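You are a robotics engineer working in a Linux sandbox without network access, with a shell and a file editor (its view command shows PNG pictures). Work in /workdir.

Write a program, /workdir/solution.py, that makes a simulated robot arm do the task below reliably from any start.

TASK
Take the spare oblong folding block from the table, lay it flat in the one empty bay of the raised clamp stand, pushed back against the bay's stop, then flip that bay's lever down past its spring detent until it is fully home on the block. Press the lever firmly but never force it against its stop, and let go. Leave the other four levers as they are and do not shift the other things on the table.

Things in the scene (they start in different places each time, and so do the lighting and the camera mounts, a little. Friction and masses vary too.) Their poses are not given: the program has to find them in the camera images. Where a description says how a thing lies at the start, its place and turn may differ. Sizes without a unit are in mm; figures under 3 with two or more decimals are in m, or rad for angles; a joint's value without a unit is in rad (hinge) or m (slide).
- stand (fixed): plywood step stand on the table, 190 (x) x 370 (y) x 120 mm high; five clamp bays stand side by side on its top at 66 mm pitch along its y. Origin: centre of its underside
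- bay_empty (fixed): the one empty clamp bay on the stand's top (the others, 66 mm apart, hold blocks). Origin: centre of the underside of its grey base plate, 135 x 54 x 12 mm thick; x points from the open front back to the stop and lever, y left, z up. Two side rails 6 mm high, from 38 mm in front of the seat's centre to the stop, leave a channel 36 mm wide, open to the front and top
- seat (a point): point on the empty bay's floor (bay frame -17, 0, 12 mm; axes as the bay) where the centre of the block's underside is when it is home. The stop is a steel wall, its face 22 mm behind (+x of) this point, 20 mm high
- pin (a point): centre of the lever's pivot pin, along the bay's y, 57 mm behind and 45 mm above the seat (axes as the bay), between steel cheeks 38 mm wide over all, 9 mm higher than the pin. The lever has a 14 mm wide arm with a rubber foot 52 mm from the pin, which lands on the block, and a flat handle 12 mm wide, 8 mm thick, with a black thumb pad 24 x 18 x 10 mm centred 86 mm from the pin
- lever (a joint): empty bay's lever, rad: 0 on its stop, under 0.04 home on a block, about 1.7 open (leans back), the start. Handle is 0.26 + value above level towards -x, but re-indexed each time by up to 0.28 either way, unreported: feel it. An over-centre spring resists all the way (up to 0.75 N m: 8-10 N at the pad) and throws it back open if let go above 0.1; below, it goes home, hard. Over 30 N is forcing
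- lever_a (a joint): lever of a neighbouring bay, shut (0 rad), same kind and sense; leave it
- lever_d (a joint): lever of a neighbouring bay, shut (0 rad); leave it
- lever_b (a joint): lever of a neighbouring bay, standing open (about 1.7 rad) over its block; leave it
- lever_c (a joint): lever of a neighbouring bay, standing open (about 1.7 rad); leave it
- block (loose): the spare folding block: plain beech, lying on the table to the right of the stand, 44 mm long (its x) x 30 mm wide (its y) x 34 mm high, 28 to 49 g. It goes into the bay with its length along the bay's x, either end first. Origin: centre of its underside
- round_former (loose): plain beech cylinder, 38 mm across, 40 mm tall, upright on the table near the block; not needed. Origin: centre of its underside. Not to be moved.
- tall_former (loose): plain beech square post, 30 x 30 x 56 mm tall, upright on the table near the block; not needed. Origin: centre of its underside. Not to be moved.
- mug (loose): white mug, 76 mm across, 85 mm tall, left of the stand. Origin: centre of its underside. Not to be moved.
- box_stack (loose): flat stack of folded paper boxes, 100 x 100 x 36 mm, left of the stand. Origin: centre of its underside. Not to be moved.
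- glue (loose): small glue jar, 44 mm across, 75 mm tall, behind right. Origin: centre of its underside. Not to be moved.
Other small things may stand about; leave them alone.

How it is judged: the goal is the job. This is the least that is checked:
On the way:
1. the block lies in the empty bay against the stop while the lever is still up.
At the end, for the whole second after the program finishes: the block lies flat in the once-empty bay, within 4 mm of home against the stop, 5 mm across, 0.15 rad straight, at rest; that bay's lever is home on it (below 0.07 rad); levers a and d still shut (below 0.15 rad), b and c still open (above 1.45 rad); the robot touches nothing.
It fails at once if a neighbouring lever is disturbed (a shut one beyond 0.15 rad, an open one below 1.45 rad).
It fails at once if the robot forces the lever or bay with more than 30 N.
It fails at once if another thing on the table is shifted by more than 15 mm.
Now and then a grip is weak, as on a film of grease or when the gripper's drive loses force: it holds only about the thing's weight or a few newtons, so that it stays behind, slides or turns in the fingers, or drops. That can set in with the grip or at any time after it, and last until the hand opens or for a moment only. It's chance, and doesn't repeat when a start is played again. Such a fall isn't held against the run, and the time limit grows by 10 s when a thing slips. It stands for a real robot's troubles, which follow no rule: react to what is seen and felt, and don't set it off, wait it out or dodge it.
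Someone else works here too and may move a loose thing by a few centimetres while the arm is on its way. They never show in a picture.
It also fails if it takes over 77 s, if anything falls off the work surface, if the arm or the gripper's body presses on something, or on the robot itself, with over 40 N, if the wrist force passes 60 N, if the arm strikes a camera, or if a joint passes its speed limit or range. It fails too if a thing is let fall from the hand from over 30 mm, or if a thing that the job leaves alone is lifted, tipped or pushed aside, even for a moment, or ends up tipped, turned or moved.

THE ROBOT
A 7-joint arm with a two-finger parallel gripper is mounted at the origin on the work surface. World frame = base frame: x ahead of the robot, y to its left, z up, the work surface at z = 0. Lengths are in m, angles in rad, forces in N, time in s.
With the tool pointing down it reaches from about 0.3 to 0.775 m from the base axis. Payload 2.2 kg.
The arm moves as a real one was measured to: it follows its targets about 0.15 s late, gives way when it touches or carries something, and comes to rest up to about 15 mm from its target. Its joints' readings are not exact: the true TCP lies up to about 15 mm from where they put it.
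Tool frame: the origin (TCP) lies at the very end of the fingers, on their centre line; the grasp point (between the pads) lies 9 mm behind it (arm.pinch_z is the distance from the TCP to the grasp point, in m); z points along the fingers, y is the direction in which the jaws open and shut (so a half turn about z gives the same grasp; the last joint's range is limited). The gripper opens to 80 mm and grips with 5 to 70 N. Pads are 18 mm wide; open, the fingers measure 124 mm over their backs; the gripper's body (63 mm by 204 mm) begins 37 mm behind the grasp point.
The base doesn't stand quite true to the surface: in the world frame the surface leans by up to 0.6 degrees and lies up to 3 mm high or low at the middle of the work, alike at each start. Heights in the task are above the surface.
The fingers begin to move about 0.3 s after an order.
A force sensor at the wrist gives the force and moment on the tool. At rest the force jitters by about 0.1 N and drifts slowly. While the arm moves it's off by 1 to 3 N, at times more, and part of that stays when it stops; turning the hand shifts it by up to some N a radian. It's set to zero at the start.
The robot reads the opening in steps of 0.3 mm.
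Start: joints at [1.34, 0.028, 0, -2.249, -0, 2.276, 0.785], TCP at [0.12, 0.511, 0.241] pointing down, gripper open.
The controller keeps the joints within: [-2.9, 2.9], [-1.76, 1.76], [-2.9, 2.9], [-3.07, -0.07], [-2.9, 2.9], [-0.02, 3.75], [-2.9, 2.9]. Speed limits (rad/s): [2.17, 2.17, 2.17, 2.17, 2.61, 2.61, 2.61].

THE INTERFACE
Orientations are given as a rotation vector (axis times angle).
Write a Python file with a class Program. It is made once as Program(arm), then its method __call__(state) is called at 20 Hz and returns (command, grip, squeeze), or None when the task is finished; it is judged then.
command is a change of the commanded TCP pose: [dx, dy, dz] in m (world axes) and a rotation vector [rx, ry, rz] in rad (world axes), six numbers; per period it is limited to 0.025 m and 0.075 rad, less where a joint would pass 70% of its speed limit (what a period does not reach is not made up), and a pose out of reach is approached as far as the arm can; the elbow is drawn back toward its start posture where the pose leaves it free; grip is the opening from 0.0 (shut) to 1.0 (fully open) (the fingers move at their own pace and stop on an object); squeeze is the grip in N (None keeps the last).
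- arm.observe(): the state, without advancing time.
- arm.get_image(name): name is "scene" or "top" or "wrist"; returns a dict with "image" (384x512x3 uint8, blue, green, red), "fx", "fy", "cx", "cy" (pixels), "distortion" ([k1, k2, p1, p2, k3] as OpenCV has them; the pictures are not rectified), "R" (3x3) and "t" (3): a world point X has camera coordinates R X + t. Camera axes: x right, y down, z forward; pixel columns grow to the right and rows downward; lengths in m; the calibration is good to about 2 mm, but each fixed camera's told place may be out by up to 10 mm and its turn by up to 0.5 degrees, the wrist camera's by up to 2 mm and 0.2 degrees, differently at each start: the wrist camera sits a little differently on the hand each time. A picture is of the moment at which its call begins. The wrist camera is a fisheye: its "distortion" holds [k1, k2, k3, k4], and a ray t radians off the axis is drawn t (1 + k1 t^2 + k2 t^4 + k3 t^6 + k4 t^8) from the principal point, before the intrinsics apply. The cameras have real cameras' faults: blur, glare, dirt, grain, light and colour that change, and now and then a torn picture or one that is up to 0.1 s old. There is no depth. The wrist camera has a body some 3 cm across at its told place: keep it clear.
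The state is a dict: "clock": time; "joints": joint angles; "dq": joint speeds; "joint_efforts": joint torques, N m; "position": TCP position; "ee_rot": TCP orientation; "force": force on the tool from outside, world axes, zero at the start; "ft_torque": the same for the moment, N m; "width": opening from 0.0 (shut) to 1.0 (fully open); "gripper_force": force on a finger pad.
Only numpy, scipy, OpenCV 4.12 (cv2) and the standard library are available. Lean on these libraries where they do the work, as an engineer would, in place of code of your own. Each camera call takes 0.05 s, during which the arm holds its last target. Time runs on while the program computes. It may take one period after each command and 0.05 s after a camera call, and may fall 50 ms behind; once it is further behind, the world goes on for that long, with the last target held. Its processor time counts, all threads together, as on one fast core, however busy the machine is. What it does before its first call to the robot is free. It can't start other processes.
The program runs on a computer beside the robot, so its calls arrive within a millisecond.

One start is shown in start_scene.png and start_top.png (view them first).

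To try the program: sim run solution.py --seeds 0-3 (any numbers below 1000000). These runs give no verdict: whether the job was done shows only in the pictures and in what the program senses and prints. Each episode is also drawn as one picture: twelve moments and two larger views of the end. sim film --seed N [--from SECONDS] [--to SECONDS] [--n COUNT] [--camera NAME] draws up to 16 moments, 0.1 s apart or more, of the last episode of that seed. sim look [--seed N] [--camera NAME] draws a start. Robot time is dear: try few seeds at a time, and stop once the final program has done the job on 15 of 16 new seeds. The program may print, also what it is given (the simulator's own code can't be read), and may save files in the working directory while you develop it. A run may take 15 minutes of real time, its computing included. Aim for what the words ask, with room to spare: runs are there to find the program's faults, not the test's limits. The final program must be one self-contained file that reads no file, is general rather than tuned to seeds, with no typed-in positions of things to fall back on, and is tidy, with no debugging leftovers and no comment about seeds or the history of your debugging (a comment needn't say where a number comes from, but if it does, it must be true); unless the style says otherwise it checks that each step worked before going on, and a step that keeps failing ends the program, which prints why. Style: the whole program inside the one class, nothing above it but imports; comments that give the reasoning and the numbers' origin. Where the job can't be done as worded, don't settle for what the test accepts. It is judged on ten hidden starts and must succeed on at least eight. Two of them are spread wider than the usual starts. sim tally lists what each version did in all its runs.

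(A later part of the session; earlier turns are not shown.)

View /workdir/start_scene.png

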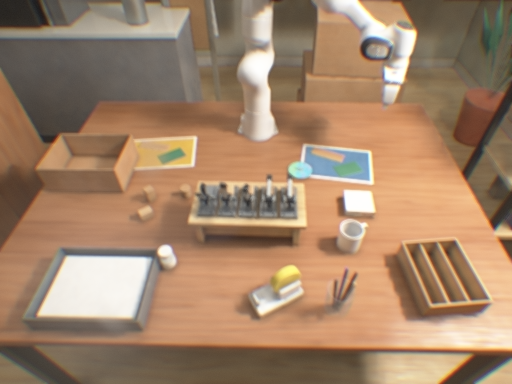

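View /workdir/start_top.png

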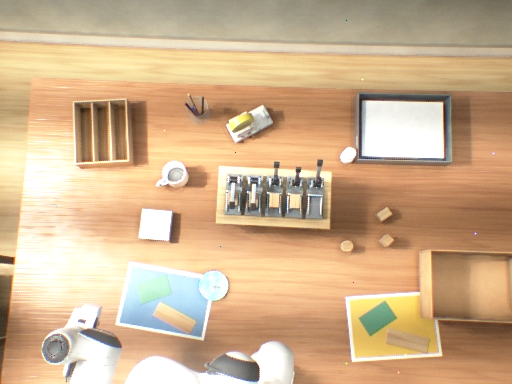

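```bash
cd /workdir; python3 show.py L488_167; cp v.png v2.png; python3 show.py L620_137 26 55 3
```

View /workdir/v.png

View /workdir/v2.png

```text
2 4.3 [('measure_s', 0.51)]
3 8.1 [('identify', 0.66), ('identify', 0.57), ('identify', 0.62), ('identify', 0.7)]
4 11.0 []
5 13.9 [('identify', 0.73), ('identify', 0.55), ('identify', 0.45)]
6 16.1 [('pick', 0.64)]
7 20.3 [('measure_h', 0.6)]
8 28.1 [('identify', 0.74), ('identify', 0.47), ('identify', 0.5)]
9 30.9 [('pick', 0.71)]
10 35.7 [('measure_h', 0.73)]
11 40.7 [('measure_s', 0.4), ('measure_h', 0.75)]
12 47.2 [('measure_s', 0.48), ('block_in_', 0.3)]
13 50.4 []
14 51.6 []
15 53.0 [('identify', 0.49)]
16 54.2 []
17 59.2 [('identify', 0.38), ('identify', 0.5), ('identify', 0.49)]
18 65.0 []
19 66.5 []
20 67.9 [('identify', 0.12), ('identify', 0.42), ('identify', 0.51)]
21 69.1 []
22 70.8 [('identify', 0.47), ('identify', 0.5)]
23 72.0 []
2 4.7 [('measure_s', 0.5)]
3 8.6 [('identify', 0.74), ('identify', 0.58), ('identify', 0.63), ('identify', 0.76)]
4 11.5 []
5 15.8 [('identify', 0.76), ('identify', 0.57), ('identify', 0.52)]
6 18.7 [('pick', 0.81)]
7 22.5 [('measure_h', 0.75)]
8 27.2 [('measure_s', 0.46), ('measure_h', 0.74)]
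9 34.3 [('measure_s', 0.58), ('block_in_', 0.5)]
10 45.5 [('measure_s', 0.59), ('block_in_', 0.63)]
11 47.1 [('measure_s', 0.61), ('block_in_', 0.61)]
12 57.7 [('measure_s', 0.62), ('block_in_', 0.61)]
13 68.3 [('measure_s', 0.63), ('block_in_', 0.6)]
26.03 [-42.1  -5.1  44.3] [-33.6  -4.6  46.3] [0.12 0.58 0.  ] [-0.2 -0.1 -0.1] 29.6 34.8 [-2.37  3.25  0.5 ]
26.18 [-42.1  -5.1  44.3] [-38.7  -3.9  46.4] [0.12 0.58 0.  ] [-0.5  0.1 -0.5] 29.6 34.8 [-2.38  3.25  0.51]
26.33 [-42.1  -5.1  44.3] [-42.3  -4.2  45.8] [0.12 0.58 0.  ] [-0.4  0.2 -0.4] 29.6 34.8 [-2.4   3.25  0.53]
26.48 [-42.1  -5.1  44.3] [-43.2  -5.6  45.5] [0.12 0.58 0.  ] [-0.5  0.1 -0.7] 29.6 34.8 [-2.4   3.25  0.55]
26.63 [-42.1  -5.1  44.3] [-42.9  -6.   45.6] [0.12 0.58 0.  ] [-0.5  0.  -0.4] 29.6 34.8 [-2.4   3.25  0.57]
26.78 [-42.1  -5.1  44.3] [-42.6  -5.5  45.8] [0.12 0.58 0.  ] [-0.5  0.1 -0.3] 29.6 34.8 [-2.4   3.24  0.59]
26.93 [-42.1  -5.1  44.3] [-42.7  -4.7  45.3] [0.12 0.58 0.  ] [-0.5  0.2 -0.2] 29.6 34.8 [-2.4   3.24  0.61]
27.08 [-42.   -5.1  44.1] [-42.9  -4.3  44.8] [0.12 0.58 0.  ] [-0.5  0.  -0.4] 29.6 34.8 [-2.4   3.24  0.62]
27.49 [-41.6  -4.2  40.8] [-42.8  -4.6  44.4] [0.12 0.57 0.  ] [-0.6  0.1 -0.5] 29.6 34.8 [-2.4   3.23  0.63]
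27.64 [-40.9  -2.6  34.6] [-43.1  -4.8  43.8] [0.12 0.57 0.  ] [-0.2 -0.  -0.6] 29.6 34.8 [-2.4   3.23  0.64]
27.79 [-40.5  -1.7  31.4] [-44.2  -4.4  40.4] [0.12 0.57 0.  ] [-0.9 -0.1  0.4] 29.6 34.8 [-2.4   3.23  0.65]
27.94 [-40.4  -1.7  31.2] [-46.   -2.7  33.4] [0.12 0.57 0.  ] [-0.6  0.  -0.4] 29.6 34.8 [-2.4   3.23  0.66]
28.09 [-40.4  -1.7  31.2] [-46.4  -2.1  29.6] [0.12 0.57 0.  ] [-0.4  0.1 -0.6] 29.6 34.8 [-2.4   3.23  0.67]
28.24 [-40.4  -1.7  31.2] [-43.9  -1.9  30.5] [0.12 0.57 0.  ] [-0.3 -0.  -0.3] 29.6 34.8 [-2.39  3.23  0.68]
28.39 [-40.4  -1.7  31.2] [-41.8  -1.7  31.3] [0.12 0.57 0.  ] [-0.3 -0.3 -0.3] 29.6 34.8 [-2.39  3.23  0.69]
28.54 [-40.4  -1.7  31.2] [-40.9  -1.4  31. ] [0.12 0.57 0.  ] [-0.4 -0.3 -0.3] 29.6 34.8 [-2.39  3.23  0.7 ]
28.69 [-40.4  -1.7  31.2] [-40.7  -1.2  30.5] [0.12 0.57 0.  ] [-0.7 -0.  -0.5] 29.6 34.8 [-2.39  3.23  0.71]
28.84 [-40.4  -1.7  31.2] [-40.2  -1.2  30.7] [0.12 0.57 0.  ] [-0.5  0.  -0.3] 29.6 34.8 [-2.39  3.23  0.71]
28.99 [-40.4  -1.7  31.2] [-39.6  -1.2  31.1] [0.12 0.57 0.  ] [-0.5  0.1 -0.4] 29.6 34.8 [-2.39  3.24  0.72]
29.14 [-40.4  -1.7  31.2] [-39.1  -1.2  31.1] [0.12 0.57 0.  ] [-0.4  0.2 -0.5] 29.6 34.8 [-2.39  3.24  0.73]
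29.29 [-40.4  -1.7  31.2] [-38.9  -1.2  31.1] [0.12 0.57 0.  ] [-0.6  0.1 -0.5] 29.6 34.8 [-2.39  3.24  0.73]
29.44 [-40.4  -1.7  31.2] [-38.7  -1.2  31.2] [0.12 0.57 0.  ] [-0.5  0.2 -0.4] 29.6 34.8 [-2.39  3.24  0.74]
29.59 [-40.4  -1.7  31.2] [-38.7  -1.3  31.2] [0.12 0.57 0.  ] [-0.4  0.1 -0.4] 29.6 34.8 [-2.39  3.24  0.74]
29.74 [-40.4  -1.7  29.7] [-38.6  -1.3  31.2] [0.12 0.57 0.  ] [-0.5  0.2 -0.4] 29.6 34.8 [-2.39  3.24  0.75]
29.89 [-40.4  -1.7  27.5] [-39.2  -1.4  30.5] [0.12 0.57 0.  ] [-0.2  0.1 -0.2] 29.6 34.8 [-2.39  3.24  0.75]
30.04 [-40.4  -1.7  25.2] [-40.4  -2.2  28.6] [0.12 0.57 0.  ] [-0.3  0.1 -0.2] 29.6 34.8 [-2.39  3.25  0.76]
30.19 [-40.4  -1.7  23. ] [-41.   -2.8  26.1] [0.12 0.57 0.  ] [-0.8  0.2 -0.5] 29.6 34.8 [-2.39  3.25  0.76]
30.34 [-40.4  -1.7  20.7] [-41.1  -3.   23.6] [0.12 0.57 0.  ] [-0.3 -0.  -0.5] 29.6 34.8 [-2.39  3.26  0.77]
30.49 [-40.4  -1.7  18.5] [-41.2  -2.3  21.2] [0.12 0.57 0.  ] [-0.1  0.2 -0.7] 29.6 34.8 [-2.39  3.27  0.77]
30.64 [-40.4  -1.7  16.2] [-41.4  -1.9  19. ] [0.12 0.57 0.  ] [-0.5  0.2 -0.2] 29.6 34.8 [-2.39  3.27  0.78]
30.79 [-40.4  -1.7  14. ] [-41.1  -1.9  17.7] [0.12 0.57 0.  ] [-1.  -0.   1.4] 29.6 34.8 [-2.39  3.28  0.78]
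30.94 [-40.9  -1.8  17.6] [-40.7  -1.8  17.6] [0.12 0.57 0.  ] [-1.  -0.   2.5] 29.6 34.8 [-2.39  3.29  0.78]
31.09 [-40.9  -1.8  17.6] [-40.6  -1.7  17.6] [0.12 0.57 0.  ] [-0.5 -0.2  1.6] 29.6 34.8 [-2.39  3.29  0.78]
31.24 [-40.9  -1.8  17.6] [-40.5  -1.7  17.6] [0.12 0.57 0.  ] [-0.7 -0.3  1.7] 29.6 34.8 [-2.39  3.29  0.79]
31.39 [-40.9  -1.8  17.6] [-40.6  -1.4  17.6] [0.12 0.57 0.  ] [-0.5  0.1 -0. ] 40.4 0.0 [-2.39  3.29  0.79]
31.54 [-40.9  -1.8  17.6] [-40.6  -1.1  17.6] [0.12 0.57 0.  ] [-0.4  0.  -0.1] 45.8 0.0 [-2.39  3.29  0.79]
31.69 [-40.9  -1.8  18.8] [-40.5  -1.1  17.6] [0.12 0.57 0.  ] [-0.6  0.  -0.1] 46.1 0.0 [-2.39  3.29  0.79]
31.84 [-40.9  -1.8  24.8] [-40.5  -1.   17.6] [0.12 0.57 0.  ] [-0.6 -0.1  0.1] 46.1 0.0 [-2.39  3.29  0.79]
31.99 [-40.9  -1.8  35.9] [-39.7  -0.9  18.6] [0.12 0.57 0.  ] [-0.9  0.2 -0.7] 46.1 0.0 [-2.39  3.29  0.8 ]
32.14 [-41.5  -1.7  51.4] [-35.9  -2.7  27.6] [0.12 0.56 0.  ] [-0.3 -0.1 -1.4] 46.1 0.0 [-2.39  3.29  0.8 ]
32.29 [-48.7  -0.8  64.6] [-33.5  -3.8  44.1] [0.12 0.56 0.  ] [-0.4 -0.3 -0.4] 46.1 0.0 [-2.39  3.26  0.8 ]
32.44 [-55.8   0.1  72.8] [-35.6  -1.   63.1] [0.12 0.56 0.  ] [ 0.3  0.8 -0.2] 46.1 0.0 [-2.39  3.2   0.83]
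32.59 [-59.    0.6  76.2] [-47.    2.   74.8] [0.12 0.56 0.  ] [-0.   0.2  0.1] 46.1 0.0 [-2.42  3.15  0.88]
32.74 [-59.2   0.6  76.4] [-59.8   1.7  77.9] [0.12 0.56 0.  ] [-0.9 -0.2  0.6] 46.1 0.0 [-2.45  3.13  0.92]
32.89 [-59.2   0.6  76.4] [-65.9   0.2  76.8] [0.12 0.56 0.  ] [-0.8  0.   0.3] 46.1 0.0 [-2.47  3.13  0.94]
33.04 [-59.2   0.6  76.4] [-66.5   0.6  76.1] [0.12 0.56 0.  ] [-0.7 -0.  -0.3] 46.1 0.0 [-2.47  3.13  0.95]
33.19 [-59.2   0.6  76.4] [-66.5   0.4  76.1] [0.12 0.56 0.  ] [-0.5  0.1  0. ] 46.1 0.0 [-2.47  3.13  0.95]
33.34 [-59.2   0.6  76.4] [-66.1  -0.2  76.4] [0.12 0.56 0.  ] [-0.7 -0.1 -0.1] 46.1 0.0 [-2.47  3.13  0.95]
33.49 [-59.2   0.6  76.4] [-64.3  -0.1  77.8] [0.12 0.56 0.  ] [-0.8  0.2  0.1] 46.1 0.0 [-2.47  3.13  0.95]
33.64 [-59.2   0.6  76.4] [-62.1   0.2  77.8] [0.12 0.56 0.  ] [-0.5  0.1  0.4] 46.1 0.0 [-2.46  3.13  0.95]
33.79 [-59.2   0.6  76.4] [-60.4   0.4  76.4] [0.12 0.56 0.  ] [-0.4  0.  -0.1] 46.1 0.0 [-2.45  3.13  0.96]
33.94 [-59.2   0.6  76.4] [-59.2   0.4  75.4] [0.12 0.56 0.  ] [-0.6  0.1 -0.2] 46.1 0.0 [-2.45  3.13  0.96]
34.09 [-59.2   0.6  76.4] [-58.4   0.4  75.4] [0.12 0.56 0.  ] [-0.6 -0.  -0.1] 46.1 0.0 [-2.45  3.14  0.97]
34.54 [-59.4   0.6  76.4] [-57.7   0.5  76.3] [0.12 0.56 0.02] [-0.6  0.   0. ] 46.1 0.0 [-2.45  3.15  0.97]
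34.69 [-60.5   0.5  76.4] [-57.7   0.8  76.3] [0.12 0.56 0.11] [-0.7 -0.2  0.1] 46.1 0.0 [-2.45  3.15  0.97]
34.84 [-62.4   0.4  76.3] [-58.    2.1  75.7] [0.12 0.56 0.27] [-0.9 -0.3 -0.2] 43.9 0.0 [-2.45  3.15  0.96]
34.99 [-65.1   0.3  76.3] [-58.3   1.8  74.8] [0.12 0.56 0.48] [-0.7 -0.7  0.4] 30.5 0.0 [-2.45  3.15  0.87]
35.14 [-67.7   0.1  76.3] [-58.8   0.2  73.4] [0.12 0.56 0.7 ] [-0.1 -0.9  0.2] 15.6 0.0 [-2.45  3.15  0.71]
35.29 [-70.1  -0.   76.3] [-61.   -0.8  72.4] [0.12 0.56 0.89] [ 0.1 -0.4 -0.7] 1.9 0.0 [-2.46  3.15  0.52]
35.44 [-72.2  -0.1  76.2] [-65.1  -0.4  74.1] [0.12 0.56 1.06] [0.4 0.8 0.6] 0.3 0.0 [-2.47  3.15  0.33]
35.59 [-74.   -0.2  76.1] [-69.9   0.3  76.8] [0.12 0.56 1.21] [-0.4  0.1  0.4] 0.3 0.0 [-2.48  3.15  0.16]
35.74 [-75.6  -0.3  76. ] [-74.2   0.5  78. ] [0.12 0.56 1.34] [ 0.  -0.2  0.1] 0.3 0.0 [-2.49  3.15  0.01]
35.89 [-76.8  -0.4  75.9] [-76.8   0.6  77.6] [0.12 0.56 1.44] [-0.5  0.   0.5] 0.3 0.0 [-2.5   3.15 -0.09]
36.04 [-77.7  -0.4  75.7] [-78.    1.1  76.7] [0.12 0.56 1.51] [-0.2  0.2  0. ] 0.3 0.0 [-2.5   3.15 -0.17]
36.19 [-78.3  -0.5  75.5] [-78.8   1.4  76.1] [0.12 0.56 1.55] [-0.5  0.2  0.3] 0.3 0.0 [-2.5   3.15 -0.23]
36.34 [-78.5  -0.5  75.3] [-79.3   0.5  75.7] [0.12 0.56 1.57] [ 0. -0. -0.] 0.3 0.0 [-2.5   3.15 -0.26]
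36.49 [-78.5  -0.5  61. ] [-79.5  -1.3  75.5] [0.12 0.56 1.57] [ 0.2 -0.1  0.4] 0.3 0.0 [-2.5   3.15 -0.28]
36.64 [-78.5  -0.5  36.2] [-81.6  -4.5  71.9] [0.12 0.56 1.57] [-0.2  0.1  2. ] 0.3 0.0 [-2.5   3.15 -0.26]
36.79 [-78.5  -0.5  19.6] [-88.3  -7.1  51.4] [0.12 0.56 1.57] [-0.9  0.1 -0.2] 0.3 0.0 [-2.5   3.19 -0.13]
36.94 [-78.5  -0.5  13.3] [-90.2  -4.2  24.7] [0.12 0.56 1.57] [-1.1  0.4 -0.7] 0.3 0.0 [-2.49  3.27 -0.06]
37.09 [-78.5  -0.5  13.3] [-82.1   1.8   9.8] [0.12 0.56 1.57] [-0.3  0.1 -0.6] 0.3 0.0 [-2.46  3.33 -0.04]
37.24 [-78.5  -0.5  13.3] [-73.1   3.9   8.1] [0.12 0.56 1.57] [-0.1  0.3 -0. ] 0.3 0.2 [-2.44  3.34 -0.05]
37.39 [-78.5  -0.5  13.3] [-69.7   1.2  10.5] [0.12 0.56 1.57] [0.2 0.9 0.4] 0.3 0.0 [-2.44  3.34 -0.07]
37.54 [-78.5  -0.5  13.3] [-68.3  -1.3  11.5] [0.12 0.56 1.57] [0.3 0.  0.2] 0.3 0.0 [-2.44  3.34 -0.1 ]
37.69 [-78.5  -0.5  13.3] [-70.8  -1.1  11.6] [0.12 0.56 1.57] [0.1 0.2 0.2] 0.3 0.0 [-2.45  3.34 -0.13]
37.84 [-78.5  -0.5  13.3] [-75.1   0.9  12.4] [0.12 0.56 1.57] [-0.2 -0.   0.5] 0.3 0.0 [-2.47  3.34 -0.16]
37.99 [-78.5  -0.5  13.3] [-78.3   1.   13.9] [0.12 0.56 1.57] [-0.2  0.3  0. ] 0.3 0.0 [-2.48  3.34 -0.2 ]
38.14 [-78.5  -0.5  13.3] [-79.7  -0.   14.9] [0.12 0.56 1.57] [-0.2  0.   0.4] 0.3 0.0 [-2.49  3.34 -0.22]
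38.29 [-78.5  -0.5  13.3] [-79.6  -0.4  14.8] [0.12 0.56 1.57] [ 0.2 -0.   0.2] 0.3 0.0 [-2.5   3.34 -0.25]
38.44 [-78.5  -0.5  13.3] [-79.2   0.   14.8] [0.12 0.56 1.57] [0.  0.3 0.3] 0.3 0.0 [-2.5   3.34 -0.27]
38.59 [-78.5  -0.5  13.3] [-78.9   0.1  14.8] [0.12 0.56 1.57] [0.1 0.1 0.2] 0.3 0.0 [-2.5   3.34 -0.3 ]
38.74 [-78.5  -0.5  13.3] [-78.7  -0.   14.7] [0.12 0.56 1.57] [-0.   0.   0.4] 0.3 0.0 [-2.5   3.34 -0.32]
38.89 [-75.   -0.5  13.3] [-78.6  -0.2  14.3] [0.12 0.56 1.57] [-0.1  0.   0.1] 0.3 0.0 [-2.5   3.34 -0.34]
39.04 [-69.7  -0.5  13.3] [-78.6  -0.1  13.6] [0.12 0.56 1.57] [0.  0.4 0.3] 0.3 0.0 [-2.5   3.34 -0.36]
39.19 [-64.5  -0.5  13.3] [-77.   -0.4  13.5] [0.12 0.56 1.57] [-0.1  0.3  0.2] 0.3 0.0 [-2.5   3.33 -0.37]
39.34 [-59.2  -0.5  13.3] [-71.5  -1.   16.1] [0.12 0.56 1.57] [-0.4  0.6  0.3] 0.3 0.0 [-2.48  3.31 -0.39]
39.49 [-54.   -0.5  13.3] [-64.8  -1.2  17.3] [0.12 0.56 1.57] [-0.3  0.4  0.5] 0.3 0.0 [-2.46  3.3  -0.41]
39.64 [-48.7  -0.5  13.3] [-57.8  -0.8  15.5] [0.12 0.56 1.57] [0.1 0.1 0.5] 0.3 0.0 [-2.44  3.29 -0.42]
39.79 [-43.5  -0.5  13.3] [-50.8  -0.6  13. ] [0.12 0.56 1.57] [-0.1  0.4  0.4] 0.3 0.0 [-2.41  3.29 -0.43]
39.94 [-38.2  -0.5  13.3] [-44.3  -0.5  11.8] [0.12 0.56 1.57] [-0.1 -0.4  0.2] 0.3 0.0 [-2.39  3.29 -0.45]
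40.09 [-38.2  -0.5  13.3] [-38.7  -0.6  12. ] [0.12 0.56 1.57] [-0.4  0.  -0.2] 0.3 0.0 [-2.37  3.28 -0.46]
40.24 [-37.4  -0.5  13.3] [-36.3  -0.8  12.3] [0.12 0.56 1.57] [0.1 0.2 0.3] 0.3 0.0 [-2.37  3.27 -0.47]
40.39 [-35.2  -0.5  13.3] [-36.1  -0.5  12.3] [0.12 0.56 1.57] [-0.3  0.2  0.5] 0.3 0.0 [-2.37  3.27 -0.48]
40.54 [-32.9  -0.5  13.3] [-35.7  -0.3  12.5] [0.12 0.56 1.57] [-0.4  0.2  0. ] 0.3 0.0 [-2.36  3.27 -0.49]
40.69 [-30.7  -0.5  13.3] [-34.9  -0.7  12.7] [0.12 0.56 1.57] [-2.  -0.3  0.3] 0.3 0.9 [-2.36  3.27 -0.5 ]
40.84 [-34.6  -1.   12.6] [-34.6  -1.   12.6] [0.12 0.56 1.57] [-6.1 -0.3  2.8] 0.3 3.0 [-2.36  3.26 -0.51]
40.99 [-36.1  -0.9  12.7] [-34.5  -1.1  12.6] [0.12 0.56 1.57] [-7.9  0.1  4.6] 0.3 3.9 [-2.36  3.26 -0.51]
41.14 [-40.5  -0.6  14.3] [-34.6  -1.2  12.5] [0.12 0.56 1.57] [-7.   0.5  5.1] 0.3 3.5 [-2.36  3.26 -0.52]
41.29 [-45.3  -0.4  21.5] [-34.8  -1.1  12.5] [0.12 0.56 1.57] [-2.1  0.2  2.8] 0.3 1.1 [-2.36  3.26 -0.52]
41.44 [-50.2  -0.4  52. ] [-35.9  -0.5  13. ] [0.12 0.56 1.57] [-0.3  0.  -0.4] 0.3 0.0 [-2.37  3.26 -0.53]
41.59 [-53.   -0.5  81.7] [-35.    0.4  32. ] [0.12 0.56 1.57] [-0.3 -0.  -1. ] 0.3 0.0 [-2.38  3.26 -0.54]
41.74 [-53.1  -0.5  90.5] [-37.7   0.5  71.9] [0.12 0.56 1.56] [0.3 0.  1.4] 0.3 0.0 [-2.4   3.19 -0.54]
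41.89 [-53.1  -0.5  97.1] [-51.8   0.9  99.1] [0.12 0.56 1.53] [-0.4  0.1  2. ] 0.3 0.0 [-2.43  3.1  -0.54]
42.04 [-53.   -0.5 103. ] [-64.1  -0.7 103.2] [0.12 0.55 1.46] [-0.9  0.   0.8] 0.3 0.0 [-2.46  3.06 -0.54]
42.19 [-52.7  -0.5 108.1] [-66.2  -1.3 101.8] [0.12 0.54 1.37] [-0.2  0.1  0.3] 0.3 0.0 [-2.46  3.05 -0.51]
42.34 [-52.1  -0.5 112.6] [-63.9  -2.6 104.1] [0.12 0.53 1.25] [ 0.1 -0.   0. ] 0.3 0.0 [-2.45  3.04 -0.45]
42.49 [-51.4  -0.5 116.3] [-58.1  -2.4 110.7] [0.12 0.51 1.11] [ 0.2 -1.1  0.2] 0.3 0.0 [-2.43  3.01 -0.36]
42.64 [-50.2  -0.5 119.4] [-53.3  -1.  116.4] [0.12 0.5  0.95] [ 0.  -0.2  0.4] 0.3 0.0 [-2.4   2.98 -0.24]
42.79 [-48.7  -0.5 121.8] [-50.4  -0.4 119.4] [0.12 0.48 0.76] [-0.1 -0.1 -0. ] 0.3 0.0 [-2.38  2.94 -0.09]
42.94 [-46.8  -0.5 123.6] [-48.5  -0.6 121. ] [0.12 0.46 0.56] [-0.6 -0.1  0. ] 0.3 0.0 [-2.36  2.91  0.08]
43.09 [-44.4  -0.5 124.7] [-46.8  -0.9 122.5] [0.12 0.43 0.34] [-0.6 -0.   0. ] 0.3 0.0 [-2.34  2.87  0.27]
43.24 [-42.2  -0.5 125.2] [-45.   -1.1 124.2] [0.12 0.42 0.15] [-0.8  0.1 -0.3] 0.3 0.0 [-2.32  2.83  0.47]
43.39 [-40.7  -0.5 125.3] [-43.   -1.  125.1] [0.12 0.4  0.04] [-1.1 -0.6  0.5] 0.3 0.0 [-2.3   2.8   0.67]
43.54 [-40.2  -0.5 125.3] [-41.1  -0.5 125. ] [ 0.12  0.4  -0.  ] [-1.5  0.5  0.2] 0.3 0.0 [-2.28  2.77  0.82]
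43.69 [-40.2  -0.5 125.3] [-39.7  -0.1 124.4] [ 0.12  0.4  -0.  ] [-0.7 -0.3  0.1] 0.3 0.0 [-2.27  2.76  0.9 ]
43.84 [-40.2  -0.5 125.3] [-39.3  -0.1 124.1] [ 0.12  0.4  -0.  ] [-0.4  0.2 -0. ] 0.3 0.0 [-2.27  2.75  0.92]
43.99 [-40.2  -0.5 125.3] [-39.2  -0.  124.2] [ 0.12  0.4  -0.  ] [-0.5 -0.   0.3] 0.3 0.0 [-2.27  2.75  0.92]
44.14 [-40.2  -0.5 125.3] [-39.2   0.9 124.2] [ 0.12  0.4  -0.  ] [-0.5 -0.   0.1] 0.3 0.0 [-2.27  2.75  0.92]
44.29 [-40.2  -0.5 125.3] [-39.2   1.5 124.2] [ 0.12  0.4  -0.  ] [-0.7  0.2 -0.1] 0.3 0.0 [-2.27  2.75  0.92]
44.44 [-40.2  -0.5 125.3] [-39.1   0.9 124.1] [ 0.12  0.4  -0.  ] [-0.4 -0.1  0.1] 0.3 0.0 [-2.27  2.75  0.92]
44.59 [-40.2  -0.5 125.3] [-39.   -0.1 124.1] [ 0.12  0.4  -0.  ] [-0.5 -0.1  0.1] 0.3 0.0 [-2.27  2.75  0.91]
44.74 [-40.2  -0.5 125.3] [-39.   -0.6 124.1] [ 0.12  0.4  -0.  ] [-0.5  0.  -0.2] 0.3 0.0 [-2.27  2.75  0.9 ]
44.89 [-40.2  -0.5 125.3] [-38.9  -0.6 124.1] [ 0.12  0.4  -0.  ] [-0.5 -0.2 -0.1] 0.3 0.0 [-2.27  2.75  0.9 ]
45.04 [-40.2  -0.5 125.3] [-38.9  -0.5 124.1] [ 0.12  0.4  -0.  ] [-0.4 -0.  -0. ] 0.3 0.0 [-2.27  2.75  0.9 ]
45.19 [-40.2  -0.5 125.3] [-38.9  -0.4 124.6] [ 0.12  0.4  -0.  ] [-0.6  0.1  0. ] 0.3 0.0 [-2.27  2.75  0.9 ]
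45.34 [-40.2  -0.5 125.3] [-38.8  -0.5 125.4] [ 0.12  0.4  -0.  ] [-0.5 -0.   0.2] 0.3 0.0 [-2.27  2.75  0.9 ]
45.78 [-40.2  -0.5 125.3] [-38.7  -0.5 125.9] [ 0.12  0.4  -0.  ] [-0.4 -0.1 -0. ] 0.3 0.0 [-2.27  2.75  0.9 ]
45.93 [-41.   -0.6 123.3] [-38.7  -0.4 125.8] [ 0.12  0.41 -0.  ] [-0.5  0.1  0. ] 0.3 0.0 [-2.27  2.75  0.9 ]
46.08 [-47.4  -1.5 107.9] [-38.9  -0.6 125.5] [ 0.12  0.46 -0.  ] [-0.1  0.4  0.6] 0.3 0.0 [-2.27  2.75  0.9 ]
46.23 [-55.7  -2.6  88.1] [-45.   -2.5 116.2] [ 0.12  0.53 -0.  ] [0.8 0.6 1.5] 0.3 0.0 [-2.3   2.78  0.9 ]
46.38 [-59.9  -3.2  78.2] [-57.1  -4.7  95.2] [ 0.12  0.56 -0.  ] [-1.2  0.9 -0.6] 0.3 0.0 [-2.39  2.93  0.96]
46.53 [-59.9  -3.2  78.1] [-66.1  -6.6  77.7] [ 0.12  0.56 -0.  ] [-1.9  0.3 -0.9] 0.3 0.0 [-2.46  3.09  1.09]
46.68 [-59.9  -3.2  78.1] [-65.   -5.8  75.8] [ 0.12  0.56 -0.  ] [-0.5 -0.1 -0.6] 0.3 0.0 [-2.47  3.15  1.16]
46.83 [-59.9  -3.2  78.1] [-62.8  -2.4  78.9] [ 0.12  0.56 -0.  ] [-0.5  0.4 -0.3] 0.3 0.0 [-2.46  3.16  1.17]
47.27 [-59.7  -3.2  78.1] [-60.5  -1.3  81.4] [0.12 0.56 0.02] [-0.7 -0.  -0. ] 0.3 0.0 [-2.46  3.16  1.17]
47.42 [-58.7  -3.   78.1] [-60.5  -0.9  81.3] [0.12 0.56 0.11] [-0.6 -0.2  0.1] 0.3 0.0 [-2.46  3.16  1.16]
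47.58 [-56.8  -2.8  78.1] [-59.8  -0.5  80.4] [0.12 0.56 0.27] [-0.6 -0.4 -0.1] 0.3 0.0 [-2.46  3.16  1.11]
47.73 [-54.3  -2.5  78. ] [-57.4  -1.7  79.5] [0.12 0.56 0.48] [-0.8  0.5  0.2] 0.3 0.0 [-2.45  3.16  0.98]
47.88 [-51.9  -2.2  78. ] [-54.4  -2.5  78.4] [0.12 0.56 0.7 ] [-0.4  0.2  0.3] 0.3 0.0 [-2.44  3.15  0.79]
48.02 [-49.6  -2.   77.8] [-51.7  -1.7  78. ] [0.12 0.56 0.89] [ 0.2 -0.4  0.9] 0.3 0.0 [-2.42  3.14  0.6 ]
48.17 [-47.6  -1.8  77.7] [-49.7  -1.2  77.9] [0.12 0.56 1.06] [ 0.2  0.2 -0.2] 0.3 0.0 [-2.41  3.12  0.42]
48.33 [-45.9  -1.6  77.4] [-48.2  -1.4  77.7] [0.12 0.56 1.21] [-0.3 -0.4  0.3] 0.3 0.0 [-2.4   3.12  0.25]
48.48 [-44.4  -1.4  77.1] [-46.7  -1.7  77.4] [0.12 0.56 1.33] [-0.5 -0.3  0.8] 0.3 0.0 [-2.39  3.12  0.1 ]
48.62 [-43.3  -1.3  76.8] [-45.1  -1.6  77. ] [0.12 0.56 1.43] [-0.6 -0.1  0.1] 0.3 0.0 [-2.39  3.12 -0.03]
48.77 [-42.4  -1.2  76.4] [-43.6  -1.4  76.7] [0.12 0.56 1.51] [ 0.5 -0.  -0. ] 0.3 0.0 [-2.38  3.12 -0.14]
48.92 [-41.9  -1.1  75.8] [-42.5  -1.2  76.3] [0.12 0.56 1.55] [0.1 0.3 0.3] 0.3 0.0 [-2.38  3.11 -0.23]
49.08 [-41.7  -1.1  75.2] [-41.8  -1.2  75.9] [0.12 0.56 1.57] [-0.1 -0.2  0.8] 0.3 0.0 [-2.38  3.11 -0.28]
49.23 [-41.7  -1.1  61.6] [-41.6  -1.2  75.3] [0.12 0.56 1.57] [0.1 0.2 0.3] 0.3 0.0 [-2.37  3.11 -0.31]
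49.38 [-41.7  -1.1  36.8] [-42.7  -2.1  69.9] [0.12 0.56 1.57] [0.  0.2 1.3] 0.3 0.0 [-2.37  3.11 -0.31]
49.52 [-41.7  -1.1  19.9] [-47.2  -5.9  46.9] [0.12 0.56 1.57] [ 0.2 -0.5  0.6] 0.3 0.0 [-2.37  3.13 -0.29]
49.67 [-41.7  -1.1  13.3] [-47.5  -4.6  21.8] [0.12 0.56 1.57] [-0.7 -1.1 -1.4] 0.3 0.0 [-2.37  3.19 -0.25]
49.83 [-41.7  -1.1  13.2] [-42.5  -0.7   8.6] [0.12 0.56 1.57] [ 0.   0.3 -0.5] 0.3 0.0 [-2.35  3.25 -0.23]
49.98 [-41.7  -1.1  13.2] [-37.2   1.1   9.1] [0.12 0.56 1.57] [-0.4  0.3  0.3] 0.3 0.0 [-2.34  3.28 -0.23]
50.12 [-41.7  -1.1  13.2] [-35.    1.   11.5] [0.12 0.56 1.57] [-3.2  0.7  0.1] 0.3 1.6 [-2.34  3.28 -0.23]
50.27 [-41.7  -1.1  13.2] [-35.1   0.8  11.3] [0.12 0.56 1.57] [-2.3  1.6  0.8] 0.3 1.1 [-2.34  3.28 -0.23]
50.42 [-41.7  -1.1  13.2] [-35.3  -0.2  12.3] [0.12 0.56 1.57] [-0.3 -0.   0.5] 0.3 0.1 [-2.35  3.28 -0.25]
50.58 [-41.7  -1.1  13.2] [-36.7  -2.1  13.5] [0.12 0.56 1.57] [-0.   0.   0.6] 0.3 0.0 [-2.36  3.28 -0.27]
50.73 [-41.7  -1.1  13.2] [-39.5  -2.4  13.9] [0.12 0.56 1.57] [-0.2 -0.3  0.6] 0.3 0.0 [-2.37  3.28 -0.3 ]
50.88 [-41.7  -1.1  13.2] [-41.8  -0.8  14. ] [0.12 0.56 1.57] [0.1 0.2 0.4] 0.3 0.0 [-2.37  3.28 -0.32]
51.02 [-41.7  -1.1  13.2] [-42.6   0.1  13.9] [0.12 0.56 1.57] [-0.1  0.2  0.4] 0.3 0.0 [-2.38  3.28 -0.34]
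51.17 [-41.7  -1.1  13.2] [-42.5  -0.3  13.8] [0.12 0.56 1.57] [-0.1  0.2  0.4] 0.3 0.0 [-2.38  3.28 -0.36]
51.33 [-41.7  -1.1  13.2] [-42.1  -1.   13.9] [0.12 0.56 1.57] [-0.1  0.2  0.3] 0.3 0.0 [-2.38  3.28 -0.37]
51.48 [-41.7  -1.1  13.2] [-41.9  -1.1  14. ] [0.12 0.56 1.57] [-0.1  0.1  0.3] 0.3 0.0 [-2.38  3.28 -0.39]
51.62 [-38.3  -1.1  13.2] [-41.8  -1.2  13.9] [0.12 0.56 1.57] [-0.1  0.   0.2] 0.3 0.0 [-2.38  3.28 -0.4 ]
51.77 [-38.3  -1.1  13.2] [-41.5  -1.   14. ] [0.12 0.56 1.57] [0.1 0.4 0.3] 0.3 0.0 [-2.38  3.28 -0.41]
51.92 [-36.8  -1.1  13.2] [-41.1  -0.8  14.3] [0.12 0.56 1.57] [-0.1  0.1  0.4] 0.3 0.0 [-2.38  3.28 -0.43]
52.08 [-34.6  -1.1  13.2] [-40.7  -0.9  14.5] [0.12 0.56 1.57] [-0.2 -0.   0.1] 0.3 0.0 [-2.38  3.28 -0.44]
52.23 [-32.3  -1.1  13.2] [-39.4  -0.9  15.5] [0.12 0.56 1.57] [-0.4 -0.1  0.4] 0.3 0.0 [-2.38  3.28 -0.45]
52.38 [-30.1  -1.1  13.2] [-36.7  -1.2  16.7] [0.12 0.56 1.57] [0.  0.2 0.5] 0.3 0.0 [-2.37  3.27 -0.47]
52.52 [-34.8  -1.3  16.4] [-34.5  -1.3  16.3] [0.12 0.56 1.57] [-9.9 -0.6  8. ] 0.3 4.9 [-2.36  3.26 -0.48]
52.67 [-37.5  -1.2  16.3] [-34.5  -1.3  16.4] [0.12 0.56 1.57] [-9.6 -0.   6.6] 0.3 4.7 [-2.36  3.26 -0.48]
52.83 [-42.5  -1.1  16.2] [-34.6  -1.4  16.4] [0.12 0.56 1.57] [-6.9  0.9  5.8] 0.3 3.4 [-2.36  3.26 -0.49]
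52.98 [-35.5  -1.3  15.6] [-35.5  -1.3  15.6] [0.12 0.56 1.57] [0.3 0.2 0.7] 0.3 0.0 [-2.37  3.26 -0.5 ]
53.12 [-35.5  -1.3  20.6] [-37.1  -1.1  14.1] [0.12 0.56 1.57] [-0.3  0.6  0.2] 0.3 0.0 [-2.37  3.26 -0.5 ]
53.27 [-35.5  -1.3  34.9] [-34.7  -2.   16.3] [0.12 0.56 1.57] [-3.4  0.3  1.1] 0.3 1.9 [-2.36  3.26 -0.51]
53.42 [-35.5  -1.3  44.6] [-33.7  -2.   22.2] [0.12 0.56 1.57] [-4.3  0.4  0. ] 0.3 1.8 [-2.36  3.25 -0.52]
53.58 [-35.5  -1.3  45.6] [-29.8  -2.4  39.8] [0.12 0.56 1.57] [0.3 0.  0.8] 0.3 0.0 [-2.36  3.22 -0.53]
53.73 [-35.5  -1.3  45.6] [-29.8  -2.5  50.7] [0.12 0.56 1.57] [0.1 0.2 1.2] 0.3 0.0 [-2.36  3.19 -0.53]
53.88 [-35.6  -1.3  45.7] [-32.2  -1.6  49.6] [0.12 0.56 1.56] [ 0.2 -0.3  0.5] 0.3 0.0 [-2.36  3.18 -0.54]
54.02 [-36.1  -1.3  46.3] [-35.9  -1.2  45.8] [0.12 0.56 1.53] [-0.4  0.2  0.1] 0.3 0.0 [-2.37  3.18 -0.54]
54.17 [-37.   -1.3  47.4] [-37.2  -1.6  44.4] [0.12 0.56 1.48] [-0.2  0.1  0.2] 0.3 0.0 [-2.37  3.18 -0.54]
54.33 [-38.3  -1.3  48.9] [-36.9  -2.8  44.7] [0.12 0.56 1.39] [-0.  -0.1  0.3] 0.3 0.0 [-2.37  3.18 -0.54]
54.48 [-40.   -1.3  51. ] [-37.   -1.8  46. ] [0.12 0.56 1.28] [0.7 0.1 0.3] 0.3 0.0 [-2.38  3.18 -0.51]
54.62 [-42.2  -1.2  53.5] [-38.6   0.2  48.7] [0.12 0.56 1.15] [-0.  -0.1 -0.3] 0.3 0.0 [-2.38  3.18 -0.44]
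54.77 [-44.7  -1.2  56.5] [-41.1  -0.   52.3] [0.12 0.56 0.99] [-0.  -0.1  0.3] 0.3 0.0 [-2.39  3.18 -0.34]
54.92 [-47.6  -1.2  60. ] [-44.   -0.8  55.9] [0.12 0.56 0.8 ] [-0.6 -0.8 -0.2] 0.3 0.0 [-2.41  3.18 -0.22]
```

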